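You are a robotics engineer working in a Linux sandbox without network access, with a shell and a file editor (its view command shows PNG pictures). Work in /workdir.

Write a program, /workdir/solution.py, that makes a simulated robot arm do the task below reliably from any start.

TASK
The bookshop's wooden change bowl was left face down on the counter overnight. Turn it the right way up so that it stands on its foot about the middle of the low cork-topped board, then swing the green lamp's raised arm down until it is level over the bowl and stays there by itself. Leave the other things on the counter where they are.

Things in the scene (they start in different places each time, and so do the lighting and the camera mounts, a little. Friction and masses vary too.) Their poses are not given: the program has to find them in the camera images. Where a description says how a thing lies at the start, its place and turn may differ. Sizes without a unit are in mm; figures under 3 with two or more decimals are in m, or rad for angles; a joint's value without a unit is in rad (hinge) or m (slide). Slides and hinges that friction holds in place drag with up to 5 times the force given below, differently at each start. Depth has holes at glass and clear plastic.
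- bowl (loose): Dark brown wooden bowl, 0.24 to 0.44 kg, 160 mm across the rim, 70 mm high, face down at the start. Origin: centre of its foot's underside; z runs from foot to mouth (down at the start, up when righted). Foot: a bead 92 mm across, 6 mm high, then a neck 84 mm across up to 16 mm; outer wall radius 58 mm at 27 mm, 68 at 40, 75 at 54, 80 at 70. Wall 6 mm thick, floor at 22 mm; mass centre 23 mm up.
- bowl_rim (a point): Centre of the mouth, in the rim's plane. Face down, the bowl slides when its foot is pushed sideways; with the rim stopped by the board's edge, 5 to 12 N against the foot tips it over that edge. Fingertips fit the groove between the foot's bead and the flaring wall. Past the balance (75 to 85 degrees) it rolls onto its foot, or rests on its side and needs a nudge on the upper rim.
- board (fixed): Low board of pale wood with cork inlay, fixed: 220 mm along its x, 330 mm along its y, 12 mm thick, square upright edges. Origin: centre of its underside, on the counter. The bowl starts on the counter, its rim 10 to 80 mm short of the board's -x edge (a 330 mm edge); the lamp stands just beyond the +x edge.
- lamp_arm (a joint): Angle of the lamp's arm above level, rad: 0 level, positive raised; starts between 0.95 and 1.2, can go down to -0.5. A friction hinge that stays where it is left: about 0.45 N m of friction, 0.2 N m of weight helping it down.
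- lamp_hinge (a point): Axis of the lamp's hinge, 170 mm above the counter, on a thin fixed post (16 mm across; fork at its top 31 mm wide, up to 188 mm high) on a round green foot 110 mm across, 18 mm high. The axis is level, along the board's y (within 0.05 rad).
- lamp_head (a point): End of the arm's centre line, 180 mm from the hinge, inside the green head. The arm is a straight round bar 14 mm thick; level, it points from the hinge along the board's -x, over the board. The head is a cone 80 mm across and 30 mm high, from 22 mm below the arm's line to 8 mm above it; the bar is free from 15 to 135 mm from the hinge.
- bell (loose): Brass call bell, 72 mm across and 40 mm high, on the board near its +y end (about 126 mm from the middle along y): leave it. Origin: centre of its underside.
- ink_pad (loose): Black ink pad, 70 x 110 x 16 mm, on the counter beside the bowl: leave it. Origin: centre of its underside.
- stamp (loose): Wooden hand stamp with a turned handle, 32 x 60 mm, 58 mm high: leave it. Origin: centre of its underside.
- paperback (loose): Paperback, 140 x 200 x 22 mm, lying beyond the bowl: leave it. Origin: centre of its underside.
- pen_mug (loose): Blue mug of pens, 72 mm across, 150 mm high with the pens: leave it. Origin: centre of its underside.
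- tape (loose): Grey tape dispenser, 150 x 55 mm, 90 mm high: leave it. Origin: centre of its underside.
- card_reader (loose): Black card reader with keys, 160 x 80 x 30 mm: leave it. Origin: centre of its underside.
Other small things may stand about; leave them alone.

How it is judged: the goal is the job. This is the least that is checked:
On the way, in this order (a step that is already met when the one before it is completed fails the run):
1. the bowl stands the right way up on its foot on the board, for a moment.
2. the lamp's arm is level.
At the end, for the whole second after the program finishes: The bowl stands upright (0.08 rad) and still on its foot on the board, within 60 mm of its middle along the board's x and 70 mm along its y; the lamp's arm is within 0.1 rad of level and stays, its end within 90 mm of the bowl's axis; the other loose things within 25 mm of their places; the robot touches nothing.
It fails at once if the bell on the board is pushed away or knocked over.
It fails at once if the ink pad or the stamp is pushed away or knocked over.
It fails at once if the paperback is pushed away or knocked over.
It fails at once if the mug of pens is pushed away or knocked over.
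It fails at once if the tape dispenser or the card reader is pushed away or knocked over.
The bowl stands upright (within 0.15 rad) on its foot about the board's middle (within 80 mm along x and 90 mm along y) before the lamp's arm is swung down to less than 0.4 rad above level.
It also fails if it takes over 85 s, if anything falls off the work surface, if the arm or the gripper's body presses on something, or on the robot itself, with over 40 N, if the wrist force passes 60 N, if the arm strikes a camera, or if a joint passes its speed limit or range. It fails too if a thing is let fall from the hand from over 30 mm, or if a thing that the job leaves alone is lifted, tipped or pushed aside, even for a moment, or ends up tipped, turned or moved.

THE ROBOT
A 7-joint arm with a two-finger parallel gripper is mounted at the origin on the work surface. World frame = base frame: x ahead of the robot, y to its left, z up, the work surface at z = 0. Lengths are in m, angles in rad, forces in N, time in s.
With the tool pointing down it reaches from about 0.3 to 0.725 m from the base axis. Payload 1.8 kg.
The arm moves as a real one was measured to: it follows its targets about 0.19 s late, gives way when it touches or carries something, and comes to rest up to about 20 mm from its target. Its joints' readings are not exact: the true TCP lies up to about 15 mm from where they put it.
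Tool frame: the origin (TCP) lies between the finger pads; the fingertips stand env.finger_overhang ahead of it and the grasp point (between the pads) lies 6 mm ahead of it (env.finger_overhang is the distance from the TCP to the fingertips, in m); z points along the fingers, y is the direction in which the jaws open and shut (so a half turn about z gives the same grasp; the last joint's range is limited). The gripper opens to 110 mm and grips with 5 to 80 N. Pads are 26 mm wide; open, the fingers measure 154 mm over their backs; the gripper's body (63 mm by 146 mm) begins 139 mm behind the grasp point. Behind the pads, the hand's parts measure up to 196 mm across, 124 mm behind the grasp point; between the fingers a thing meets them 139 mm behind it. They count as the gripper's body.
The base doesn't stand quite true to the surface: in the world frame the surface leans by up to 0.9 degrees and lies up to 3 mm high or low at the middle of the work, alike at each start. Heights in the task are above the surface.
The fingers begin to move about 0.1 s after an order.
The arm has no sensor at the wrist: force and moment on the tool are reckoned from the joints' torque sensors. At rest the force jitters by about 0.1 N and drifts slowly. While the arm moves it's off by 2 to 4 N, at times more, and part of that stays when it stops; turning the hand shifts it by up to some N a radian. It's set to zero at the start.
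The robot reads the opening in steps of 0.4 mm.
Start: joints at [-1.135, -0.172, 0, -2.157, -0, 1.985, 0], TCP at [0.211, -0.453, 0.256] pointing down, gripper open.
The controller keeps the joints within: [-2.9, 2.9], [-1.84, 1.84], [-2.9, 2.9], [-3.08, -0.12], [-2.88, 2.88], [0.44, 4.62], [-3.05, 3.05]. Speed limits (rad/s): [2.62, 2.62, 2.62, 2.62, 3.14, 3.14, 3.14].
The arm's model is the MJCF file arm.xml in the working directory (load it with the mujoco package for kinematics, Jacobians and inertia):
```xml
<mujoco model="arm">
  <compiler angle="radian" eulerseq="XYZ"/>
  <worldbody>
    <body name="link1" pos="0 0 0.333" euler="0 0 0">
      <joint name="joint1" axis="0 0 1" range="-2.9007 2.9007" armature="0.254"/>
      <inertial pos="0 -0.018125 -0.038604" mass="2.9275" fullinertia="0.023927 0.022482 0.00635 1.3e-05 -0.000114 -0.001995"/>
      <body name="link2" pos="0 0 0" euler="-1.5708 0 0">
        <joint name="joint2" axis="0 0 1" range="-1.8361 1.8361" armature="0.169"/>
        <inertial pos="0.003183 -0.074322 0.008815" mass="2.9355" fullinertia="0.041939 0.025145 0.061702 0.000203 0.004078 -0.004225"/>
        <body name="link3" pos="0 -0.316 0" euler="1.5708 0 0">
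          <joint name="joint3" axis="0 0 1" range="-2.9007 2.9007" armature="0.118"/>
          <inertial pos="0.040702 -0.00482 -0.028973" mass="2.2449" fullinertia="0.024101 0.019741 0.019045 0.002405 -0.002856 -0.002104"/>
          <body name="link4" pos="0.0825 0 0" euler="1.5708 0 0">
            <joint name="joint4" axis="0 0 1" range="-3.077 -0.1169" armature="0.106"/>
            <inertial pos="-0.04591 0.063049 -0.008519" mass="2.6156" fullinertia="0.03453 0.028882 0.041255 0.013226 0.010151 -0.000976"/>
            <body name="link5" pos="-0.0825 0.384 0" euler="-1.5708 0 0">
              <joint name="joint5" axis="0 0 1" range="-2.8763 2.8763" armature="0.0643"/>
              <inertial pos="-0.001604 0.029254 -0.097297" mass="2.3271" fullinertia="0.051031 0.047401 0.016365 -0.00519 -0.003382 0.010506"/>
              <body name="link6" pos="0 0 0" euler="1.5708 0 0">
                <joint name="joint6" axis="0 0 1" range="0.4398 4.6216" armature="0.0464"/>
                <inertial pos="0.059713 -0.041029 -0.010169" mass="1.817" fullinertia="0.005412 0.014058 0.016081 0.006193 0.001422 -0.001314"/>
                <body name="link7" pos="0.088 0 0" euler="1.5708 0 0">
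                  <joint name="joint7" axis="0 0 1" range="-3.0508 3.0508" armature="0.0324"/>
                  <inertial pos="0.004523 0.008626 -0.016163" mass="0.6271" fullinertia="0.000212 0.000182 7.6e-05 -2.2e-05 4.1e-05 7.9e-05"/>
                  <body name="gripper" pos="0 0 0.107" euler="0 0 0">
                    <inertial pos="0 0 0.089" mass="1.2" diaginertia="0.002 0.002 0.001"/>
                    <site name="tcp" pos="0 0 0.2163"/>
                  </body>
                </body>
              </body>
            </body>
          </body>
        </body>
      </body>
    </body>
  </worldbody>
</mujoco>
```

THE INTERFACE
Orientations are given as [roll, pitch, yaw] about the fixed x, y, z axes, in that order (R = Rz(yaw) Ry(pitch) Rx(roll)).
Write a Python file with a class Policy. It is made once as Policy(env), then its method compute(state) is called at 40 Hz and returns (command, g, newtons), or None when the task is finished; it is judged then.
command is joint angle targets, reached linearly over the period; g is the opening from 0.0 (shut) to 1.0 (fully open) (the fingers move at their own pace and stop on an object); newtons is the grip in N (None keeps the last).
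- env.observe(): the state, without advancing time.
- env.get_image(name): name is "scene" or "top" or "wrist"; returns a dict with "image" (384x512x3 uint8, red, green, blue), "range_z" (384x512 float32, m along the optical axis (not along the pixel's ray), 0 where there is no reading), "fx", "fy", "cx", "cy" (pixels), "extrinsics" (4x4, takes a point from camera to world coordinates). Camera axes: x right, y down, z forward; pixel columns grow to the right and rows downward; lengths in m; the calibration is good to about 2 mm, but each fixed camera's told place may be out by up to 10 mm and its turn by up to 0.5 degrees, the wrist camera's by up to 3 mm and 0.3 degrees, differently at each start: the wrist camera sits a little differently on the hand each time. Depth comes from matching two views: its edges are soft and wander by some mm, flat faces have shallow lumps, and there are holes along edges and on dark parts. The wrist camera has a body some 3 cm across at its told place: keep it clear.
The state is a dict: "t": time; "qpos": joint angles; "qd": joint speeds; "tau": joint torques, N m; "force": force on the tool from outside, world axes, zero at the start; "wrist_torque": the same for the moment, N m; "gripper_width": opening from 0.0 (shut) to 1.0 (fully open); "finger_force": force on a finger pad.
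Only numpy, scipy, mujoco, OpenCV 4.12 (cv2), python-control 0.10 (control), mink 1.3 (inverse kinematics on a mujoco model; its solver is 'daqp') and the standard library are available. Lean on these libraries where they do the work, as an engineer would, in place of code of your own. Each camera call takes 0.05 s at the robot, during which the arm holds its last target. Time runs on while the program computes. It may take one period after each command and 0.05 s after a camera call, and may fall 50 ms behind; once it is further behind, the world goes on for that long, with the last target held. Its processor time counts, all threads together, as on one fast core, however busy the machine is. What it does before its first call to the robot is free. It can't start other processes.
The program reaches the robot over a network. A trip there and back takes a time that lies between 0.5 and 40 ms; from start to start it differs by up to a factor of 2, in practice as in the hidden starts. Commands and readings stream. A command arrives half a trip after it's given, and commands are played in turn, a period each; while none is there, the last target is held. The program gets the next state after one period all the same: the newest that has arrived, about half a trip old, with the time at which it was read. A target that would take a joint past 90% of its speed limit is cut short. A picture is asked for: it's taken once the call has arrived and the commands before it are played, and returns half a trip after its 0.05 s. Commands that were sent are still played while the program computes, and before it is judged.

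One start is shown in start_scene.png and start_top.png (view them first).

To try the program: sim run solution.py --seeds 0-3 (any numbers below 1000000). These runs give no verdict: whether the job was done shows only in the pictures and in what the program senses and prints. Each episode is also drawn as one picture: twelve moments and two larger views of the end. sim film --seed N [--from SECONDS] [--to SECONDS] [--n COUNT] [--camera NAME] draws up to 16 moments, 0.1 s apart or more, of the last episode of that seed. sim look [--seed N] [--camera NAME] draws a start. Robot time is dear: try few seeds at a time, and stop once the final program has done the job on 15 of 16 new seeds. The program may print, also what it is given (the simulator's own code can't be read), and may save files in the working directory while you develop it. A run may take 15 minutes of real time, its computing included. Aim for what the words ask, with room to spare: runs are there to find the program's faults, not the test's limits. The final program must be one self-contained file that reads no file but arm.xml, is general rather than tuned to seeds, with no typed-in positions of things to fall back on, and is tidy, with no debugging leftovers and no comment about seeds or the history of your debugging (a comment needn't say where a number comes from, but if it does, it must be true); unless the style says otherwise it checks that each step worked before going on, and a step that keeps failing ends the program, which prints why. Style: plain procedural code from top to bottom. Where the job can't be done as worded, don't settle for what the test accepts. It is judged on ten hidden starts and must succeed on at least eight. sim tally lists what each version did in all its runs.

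View /workdir/start_scene.png

View /workdir/start_top.png

```bash
cd /workdir; ls -la; sim --help; sim run --help; sim look --help; sim film --help; nproc; python -V
```

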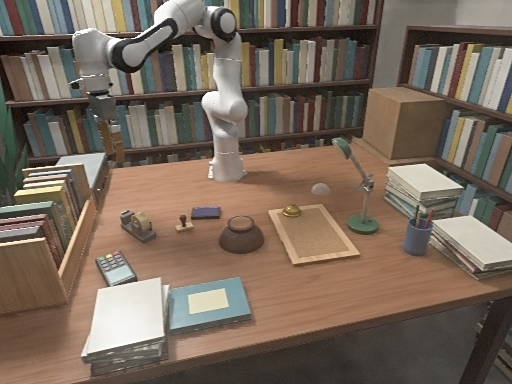

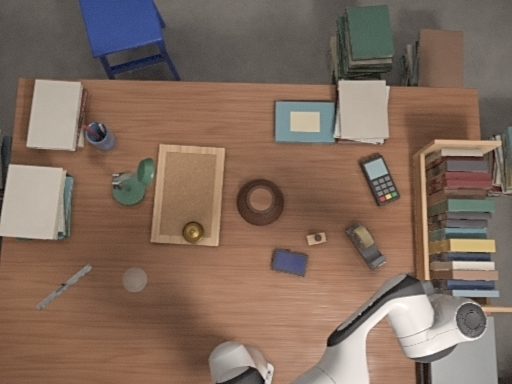

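```text
total 576
drwxr-xr-x  3 agent agent   4096 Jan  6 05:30 .
drwxr-xr-x 23 root  root    4096 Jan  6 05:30 ..
-rw-r--r--  1 agent agent   2519 Jan  1  1970 arm.xml
drwxr-xr-x  2 agent agent   4096 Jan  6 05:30 pics
-rw-r--r--  1 agent agent 302111 Jan  1  1970 start_scene.png
-rw-r--r--  1 agent agent 268414 Jan  1  1970 start_top.png
usage: sim [-h] {run,look,film,tally} ...

positional arguments:
  {run,look,film,tally}

options:
  -h, --help            show this help message and exit
usage: sim run [-h] [--seeds SEEDS] [--film] program

positional arguments:
  program

options:
  -h, --help     show this help message and exit
  --seeds SEEDS
  --film
usage: sim look [-h] [--seed SEED] [--camera CAMERA]

options:
  -h, --help       show this help message and exit
  --seed SEED
  --camera CAMERA
usage: sim film [-h] [--seed SEED] [--from START] [--to STOP] [--n N]
                [--camera CAMERA]

options:
  -h, --help       show this help message and exit
  --seed SEED
  --from START
  --to STOP
  --n N
  --camera CAMERA
4
Python 3.13.15
```

```bash
cd /workdir; for s in 1 2 3; do sim look --seed $s --camera top; done; sim look --seed 1 --camera wrist; sim tally; ls pics
cat > grab.py <<'E'
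import numpy as np, pickle, time, os
class Policy:
    def __init__(s, env):
        s.env=env
        d={n:env.get_image(n) for n in ("scene","top","wrist")}
        d['state']=env.observe()
        print(env.finger_overhang, [a for a in dir(env) if not a.startswith('_')], d['state'])
        for n in ("scene","top","wrist"): print(n,{k:v for k,v in d[n].items() if k not in('image','range_z')})
        k=len([f for f in os.listdir('data') if f.startswith('start')])
        pickle.dump(d,open('data/start%d_%d.pkl'%(k,os.getpid()),'wb'))
    def compute(s,st): return None
E
mkdir -p data; sim run grab.py --seeds 0-0; ls data
```

```text
picture: /workdir/pics/look_1.png
picture: /workdir/pics/look_2.png
picture: /workdir/pics/look_3.png
picture: /workdir/pics/look_4.png
no runs yet
look_1.png
look_2.png
look_3.png
look_4.png
seed 0: ran (1.55 s)
  peaks (forces smoothed over 0.04 s; joint_speed as a share of its limit): {'wrist_N': 0.06, 'joint_speed': 0.0}
  printed:
    0.025 ['Unreachable', 'finger_overhang', 'get_image', 'observe'] {'t': 0.2333, 'qpos': array([-1.13501678e+00, -1.69226252e-01,  1.13336383e-05, -2.15656038e+00,
           -2.53920456e-06,  1.98531780e+00,  8.02115668e-06]), 'qd': array([ 5.07950798e-04,  7.31441811e-05,  8.41101038e-04, -4.21493846e-04,
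            2.67571279e-04,  5.71896946e-04,  1.74176244e-04]), 'tau': array([ -0.31285874, -27.46353911,  -0.53682616,  25.24779003,
             0.74923676,   2.63246206,   0.04133369]), 'force': array([-0.14739465, -0.16156779, -0.10439206]), 'wrist_torque': array([-0.02957805,  0.01944605,  0.00441381]), 'finger_force': 0.0, 'gripper_width': 0.9999004524886879}
    scene {'fx': 343.277670138509, 'fy': 343.277670138509, 'cx': 253.89418001750204, 'cy': 195.47460615560027, 'extrinsics': array([[ 0.206877  ,  0.49573308, -0.84347532,  1.44070767],
           [ 0.97822461, -0.09010237,  0.18697103, -0.21390939],
           [ 0.0166886 , -0.86378833, -0.50357841,  0.73905175],
           [ 0.        ,  0.        ,  0.        ,  1.        ]])}
    top {'fx': 506.9643755910144, 'fy': 506.9643755910144, 'cx': 255.06465626372793, 'cy': 186.34220455175415, 'extrinsics': array([[-0.01009979, -0.97960643,  0.20067197,  0.26384344],
           [-0.99993088,  0.01110215,  0.00387023, -0.03733002],
           [-0.0060192 , -0.20061901, -0.97965085,  1.66323353],
           [ 0.        ,  0.        ,  0.        ,  1.        ]])}
    wrist {'fx': 385.8985443248994, 'fy': 385.8985443248994, 'cx': 254.87097197062897, 'cy': 194.5126346141402, 'extrinsics': array([[-9.06598528e-01, -4.13173552e-01, -8.58296277e-02,
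             2.21495311e-01],
           [-4.21993195e-01,  8.87201505e-01,  1.86534805e-01,
            -5.22396230e-01],
           [-9.23073200e-04,  2.05331699e-01, -9.78692005e-01,
             4.50679152e-01],
           [ 0.00000000e+00,  0.00000000e+00,  0.00000000e+00,
             1.00000000e+00]])}
1 run
start0_1118.pkl
```

```bash
cd /workdir; python -c "
import cv2,numpy as np
a=[cv2.imread(f'pics/look_{i}.png') for i in (1,2,3,4)]
print([x.shape for x in a])
a=[cv2.resize(x,(768,576)) for x in a]
cv2.imwrite('pics/m.png',np.vstack([np.hstack(a[:2]),np.hstack(a[2:])]))"; ls pics; python -c "import matplotlib"
```

View /workdir/pics/m.png

```text
[(384, 512, 3), (384, 512, 3), (384, 512, 3), (384, 512, 3)]
look_1.png
look_2.png
look_3.png
look_4.png
m.png
```

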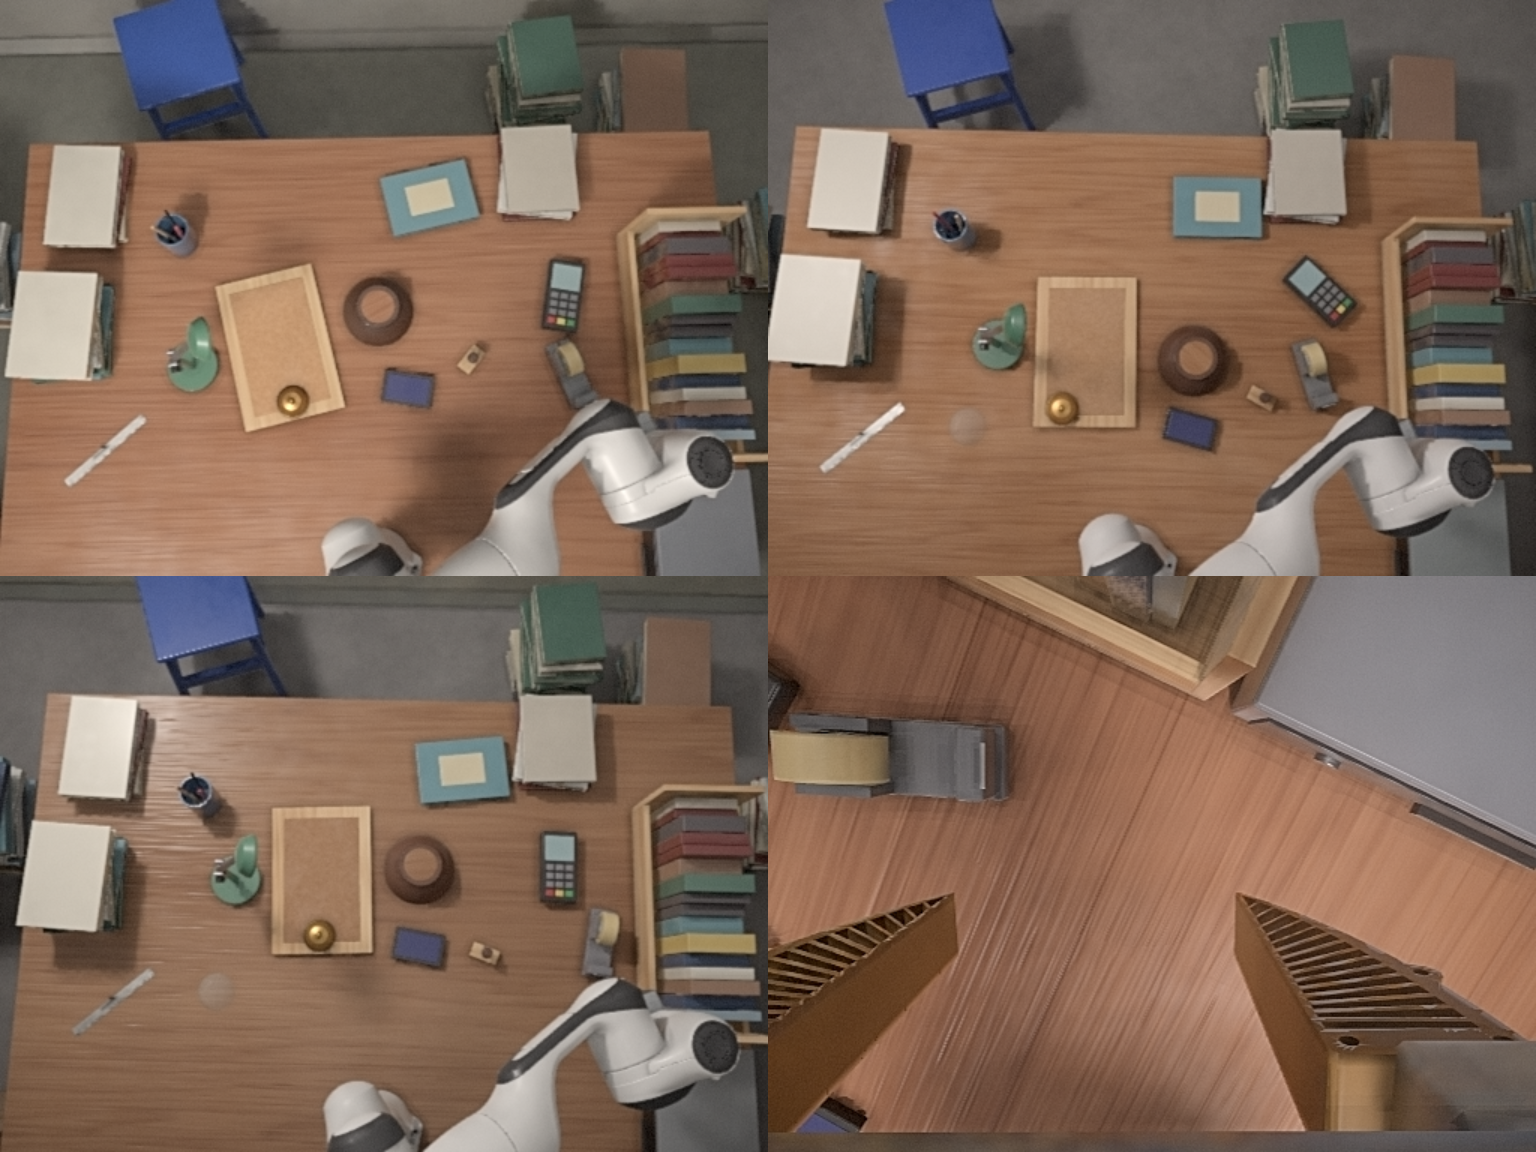

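```bash
cd /workdir; cat > viz.py <<'E'
import numpy as np, pickle, cv2, matplotlib; matplotlib.use('Agg'); import matplotlib.pyplot as plt
def cloud(im):
    z=im['range_z']; v,u=np.mgrid[:z.shape[0],:z.shape[1]]
    p=np.stack([(u-im['cx'])/im['fx']*z,(v-im['cy'])/im['fy']*z,z],-1)
    E=im['extrinsics']; P=p@E[:3,:3].T+E[:3,3]; P[z<=0]=np.nan; return P
E
python - <<'E'
from viz import *
import glob
d=pickle.load(open(glob.glob('data/start0*')[0],'rb'))
f,a=plt.subplots(3,2,figsize=(18,19))
for i,n in enumerate(('top','scene','wrist')):
    P=cloud(d[n]); a[i,0].imshow(d[n]['image']); m=a[i,1].imshow(P[...,2],vmin=-.02,vmax=.1 if i<2 else .35,cmap='turbo'); plt.colorbar(m)
plt.tight_layout(); plt.savefig('pics/m.png',dpi=90)
import mujoco
m=mujoco.MjModel.from_xml_path('arm.xml'); dd=mujoco.MjData(m); dd.qpos[:]=d['state']['qpos']; mujoco.mj_forward(m,dd)
T=np.eye(4);T[:3,:3]=dd.site_xmat[0].reshape(3,3);T[:3,3]=dd.site_xpos[0]
np.set_printoptions(precision=4,suppress=True)
print(T);print(np.linalg.inv(T)@d['wrist']['extrinsics'])
P=cloud(d['wrist']); Q=(P-T[:3,3])@T[:3,:3]
s=Q[...,2]<0.05
q=Q[s]
f,a=plt.subplots(1,2,figsize=(16,8)); a[0].plot(q[:,1],q[:,2],',');a[1].plot(q[:,0],q[:,2],',')
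for x in a:x.set_aspect(1);x.grid()
plt.savefig('pics/m2.png',dpi=80)
E
```

View /workdir/pics/m.png

View /workdir/pics/m2.png

```text
[[ 0.4221 -0.9065 -0.0008  0.2111]
 [-0.9065 -0.4221  0.0018 -0.4533]
 [-0.002  -0.     -1.      0.255 ]
 [ 0.      0.      0.      1.    ]]
[[-0.0001 -0.9791 -0.2034  0.0667]
 [ 1.      0.     -0.0009  0.0197]
 [ 0.0009 -0.2034  0.9791 -0.1958]
 [ 0.      0.      0.      1.    ]]
```

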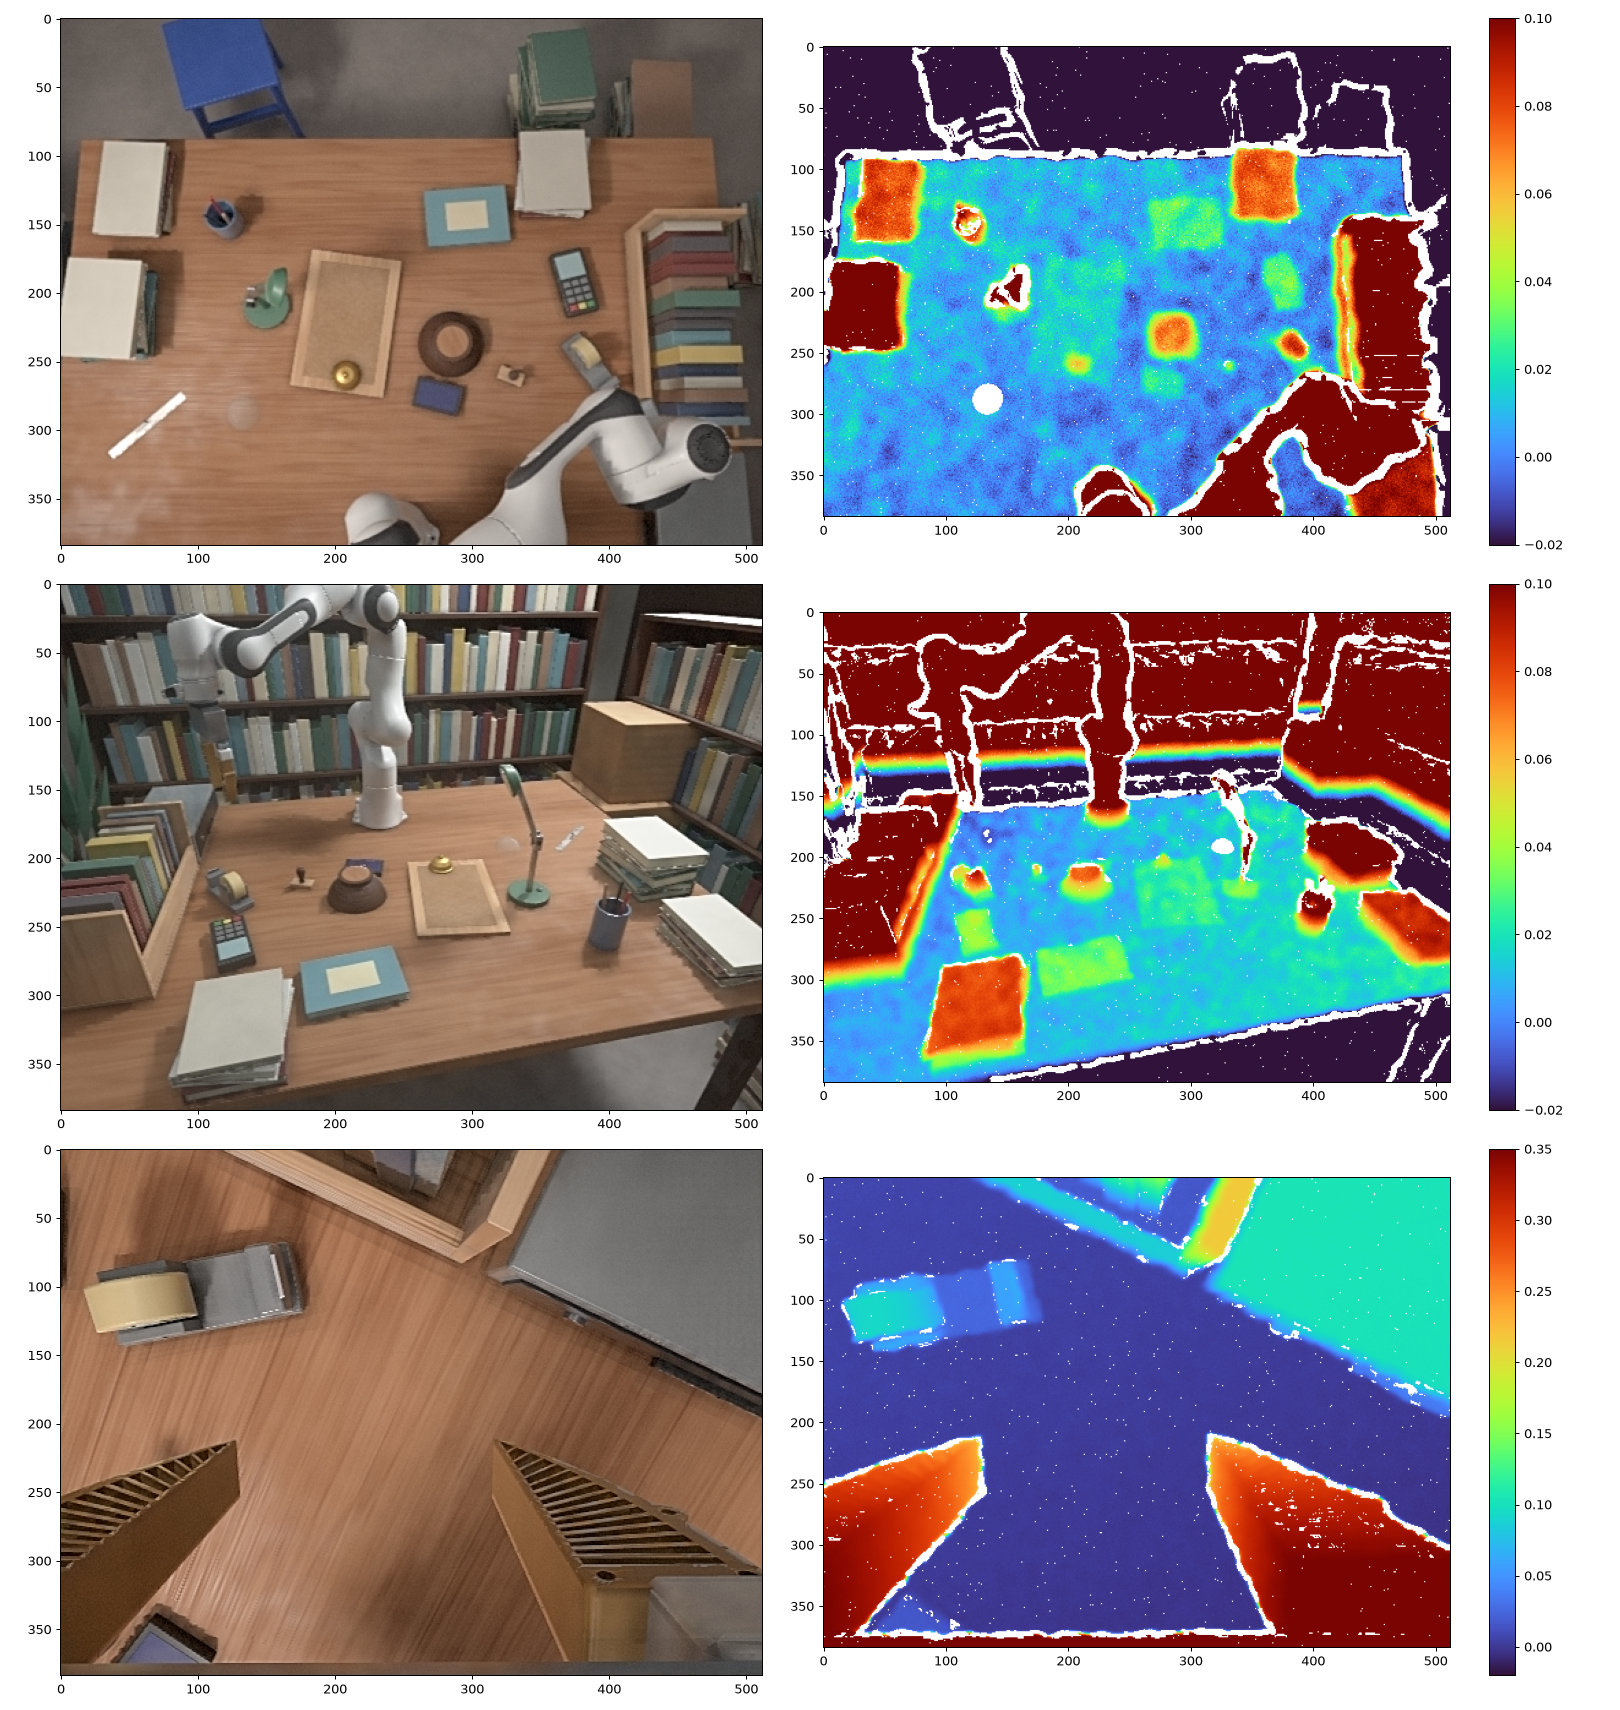

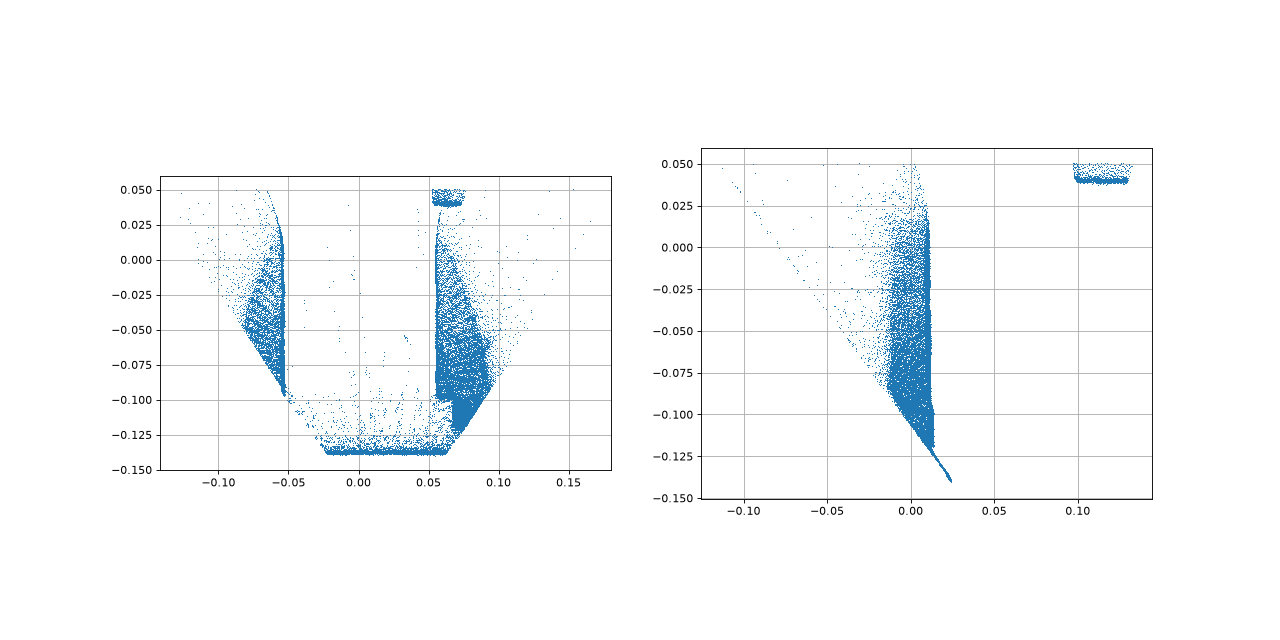

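```bash
cd /workdir; cat > mock.py <<'E'
import mujoco, numpy as np
from scipy.spatial.transform import Rotation as Ro
def frustum(r0,z0,r1,z1,n=32):
    a=np.arange(n)*2*np.pi/n
    return ' '.join('%.5f %.5f %.5f'%(r*np.cos(t),r*np.sin(t),z) for r,z in((r0,z0),(r1,z1)) for t in a)
prof=[(.042,.016),(.058,.027),(.068,.04),(.075,.054),(.08,.07)]
def model(mp,mb,mass):
    ms=''.join(f'<mesh name="w{i}" vertex="{frustum(*prof[i],*prof[i+1])}"/>' for i in range(4))
    for s,nm in((1,'a'),(-1,'b')):
        v=' '.join(f'{x} {s*y} {z}' for x in(-.013,.013) for y,z in((0,0),(.002,0),(0,-.125),(.03,-.125)))
        ms+=f'<mesh name="f{nm}" vertex="{v}"/>'
    return mujoco.MjModel.from_xml_string(f'''<mujoco><option timestep="0.001" cone="elliptic" impratio="10" integrator="implicitfast"/>
<default><geom solref="0.005 1" friction="0.1 0.002 0.0001" condim="4"/></default><asset>{ms}</asset><worldbody>
<geom type="plane" size="1 1 .1" friction="{mb} .002 .0001"/>
<body name="m" mocap="true"/>
<body name="h" gravcomp="1"><freejoint/><inertial pos="0 0 -.1" mass="3" diaginertia=".05 .05 .05"/>
<body gravcomp="1"><joint name="a" type="slide" axis="0 1 0" range="0 .055" damping="400" armature="1"/><geom type="mesh" mesh="fa" friction="{mp} .003 .0001" contype="2"/></body>
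<body gravcomp="1"><joint name="b" type="slide" axis="0 -1 0" range="0 .055" damping="400" armature="1"/><geom type="mesh" mesh="fb" friction="{mp} .003 .0001" contype="2"/></body></body>
<body name="bowl"><freejoint/><inertial pos="0 0 .023" mass="{mass}" diaginertia="{mass*.0014} {mass*.0014} {mass*.0022}"/>
<geom type="cylinder" size=".046 .003" pos="0 0 .003" conaffinity="3"/><geom type="cylinder" size=".042 .005" pos="0 0 .011" conaffinity="3"/>
{''.join(f'<geom type="mesh" mesh="w{i}" conaffinity="3"/>' for i in range(4))}</body></worldbody>
<equality><weld body1="m" body2="h" solref="0.01 1"/><joint joint1="a" joint2="b"/></equality>
<actuator><motor joint="a"/><motor joint="b"/></actuator></mujoco>''')
def Rt(l): return Ro.from_euler('y',np.pi-l)   # hand origin = tip centre, pointing +x and down
def run(mp,mb,mass,al,lam,path,depth=.014,zb=0.,gap=0.0,log=False):
    m=model(mp,mb,mass); d=mujoco.MjData(m)
    al,lam=np.radians([al,lam]); th=np.pi-al-lam
    Rb=Ro.from_euler('y',th); foot=np.array([-.046*np.cos(th),0,.046*np.sin(th)+gap])
    g=foot+Rb.apply([0,0,zb]); tip=g+Rt(lam).apply([0,0,depth])
    def seth(tip,l): d.mocap_pos[0]=tip; d.mocap_quat[0]=Rt(l).as_quat(scalar_first=True)
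    seth(tip,lam); d.qpos[:3]=tip; d.qpos[3:7]=d.mocap_quat[0]; d.qpos[7:9]=.046; d.qpos[9:12]=foot; d.qpos[12:16]=Rb.as_quat(scalar_first=True)
    d.ctrl[:]=-40; mujoco.mj_step(m,d,300)
    low=lambda l:.013*np.sin(l)
    cur=np.array([tip[0],tip[2]-low(lam),lam]); x0=tip[0]; wmax=0; out=[]
    for dx,h,l,T,f in path:
        d.ctrl[:]=f
        nx=np.array([x0+dx,cur[1] if h is None else h,np.radians(l)])
        for k in range(int(T*100)):
            s=(k+1)/int(T*100); c=cur+(nx-cur)*s
            seth([c[0],0,c[1]+low(c[2])],c[2]); mujoco.mj_step(m,d,10); wmax=max(wmax,np.linalg.norm(d.qvel[-3:]))
        cur=nx; out.append('%3.0f'%np.degrees(np.arccos(min(1,d.xmat[-1][8]))))
    return 'tilt %s shift %4.0f w %.1f'%(' '.join(out),(d.qpos[9]+.046)*1e3,wmax)
if __name__=='__main__':
  paths={'back':[(0,None,65,.5,30),(0,.005,65,.7,30),(-.11,.005,65,2,30),(-.11,.005,65,1,30)],
   'steep40':[(0,None,65,.5,30),(-.025,.005,40,1.5,30),(-.11,.005,40,2,30),(-.11,.005,40,1,30)],
   'steep25':[(0,None,65,.5,30),(-.035,.005,25,1.5,30),(-.11,.005,25,2,30),(-.11,.005,25,1,30)],
   'backopen':[(-.02,.005,65,.4,10),(-.04,.005,65,.4,30),(-.11,.005,65,1,30),(-.11,.005,65,1,30)],
  }
  for n,p in paths.items():
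    print(n)
    for mp,mb in((.7,.3),(.7,.7),(1.2,.3),(1.2,.7),(1.6,.5)):
        print('  ',mp,mb,run(mp,mb,.35,65,65,p))
E
time python mock.py
```

```text
back
   0.7 0.3 tilt  19  12  11  11 shift  -87 w 6.7
   0.7 0.7 tilt  19  13  11  11 shift  -87 w 6.5
   1.2 0.3 tilt  20  13  12  12 shift  -90 w 6.7
   1.2 0.7 tilt  20  13  13  13 shift  -91 w 6.5
   1.6 0.5 tilt  23  13  13  13 shift  -91 w 6.6
steep40
   0.7 0.3 tilt  19  15   0   0 shift    7 w 6.7
   0.7 0.7 tilt  19  15   0   0 shift    6 w 6.5
   1.2 0.3 tilt  20  17  15  15 shift  -77 w 6.7
   1.2 0.7 tilt  20  17  14  14 shift  -75 w 6.5
   1.6 0.5 tilt  23  17  16  16 shift  -79 w 6.6
steep25
   0.7 0.3 tilt  19  15   0   0 shift   14 w 6.7
   0.7 0.7 tilt  19  18   0   0 shift    6 w 6.5
   1.2 0.3 tilt  20  18  14  14 shift  -62 w 6.7
   1.2 0.7 tilt  20  19   0   0 shift  -17 w 6.5
   1.6 0.5 tilt  23  19  17  17 shift  -66 w 6.6
backopen
   0.7 0.3 tilt  11  10   9   9 shift  -82 w 6.4
   0.7 0.7 tilt  11  10   9   9 shift  -82 w 6.4
   1.2 0.3 tilt  12  11  11  11 shift  -86 w 6.5
   1.2 0.7 tilt  12  11  11  11 shift  -86 w 6.3
   1.6 0.5 tilt  12  11  11  11 shift  -86 w 6.4

real	0m3.539s
user	0m4.058s
sys	0m0.068s
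```

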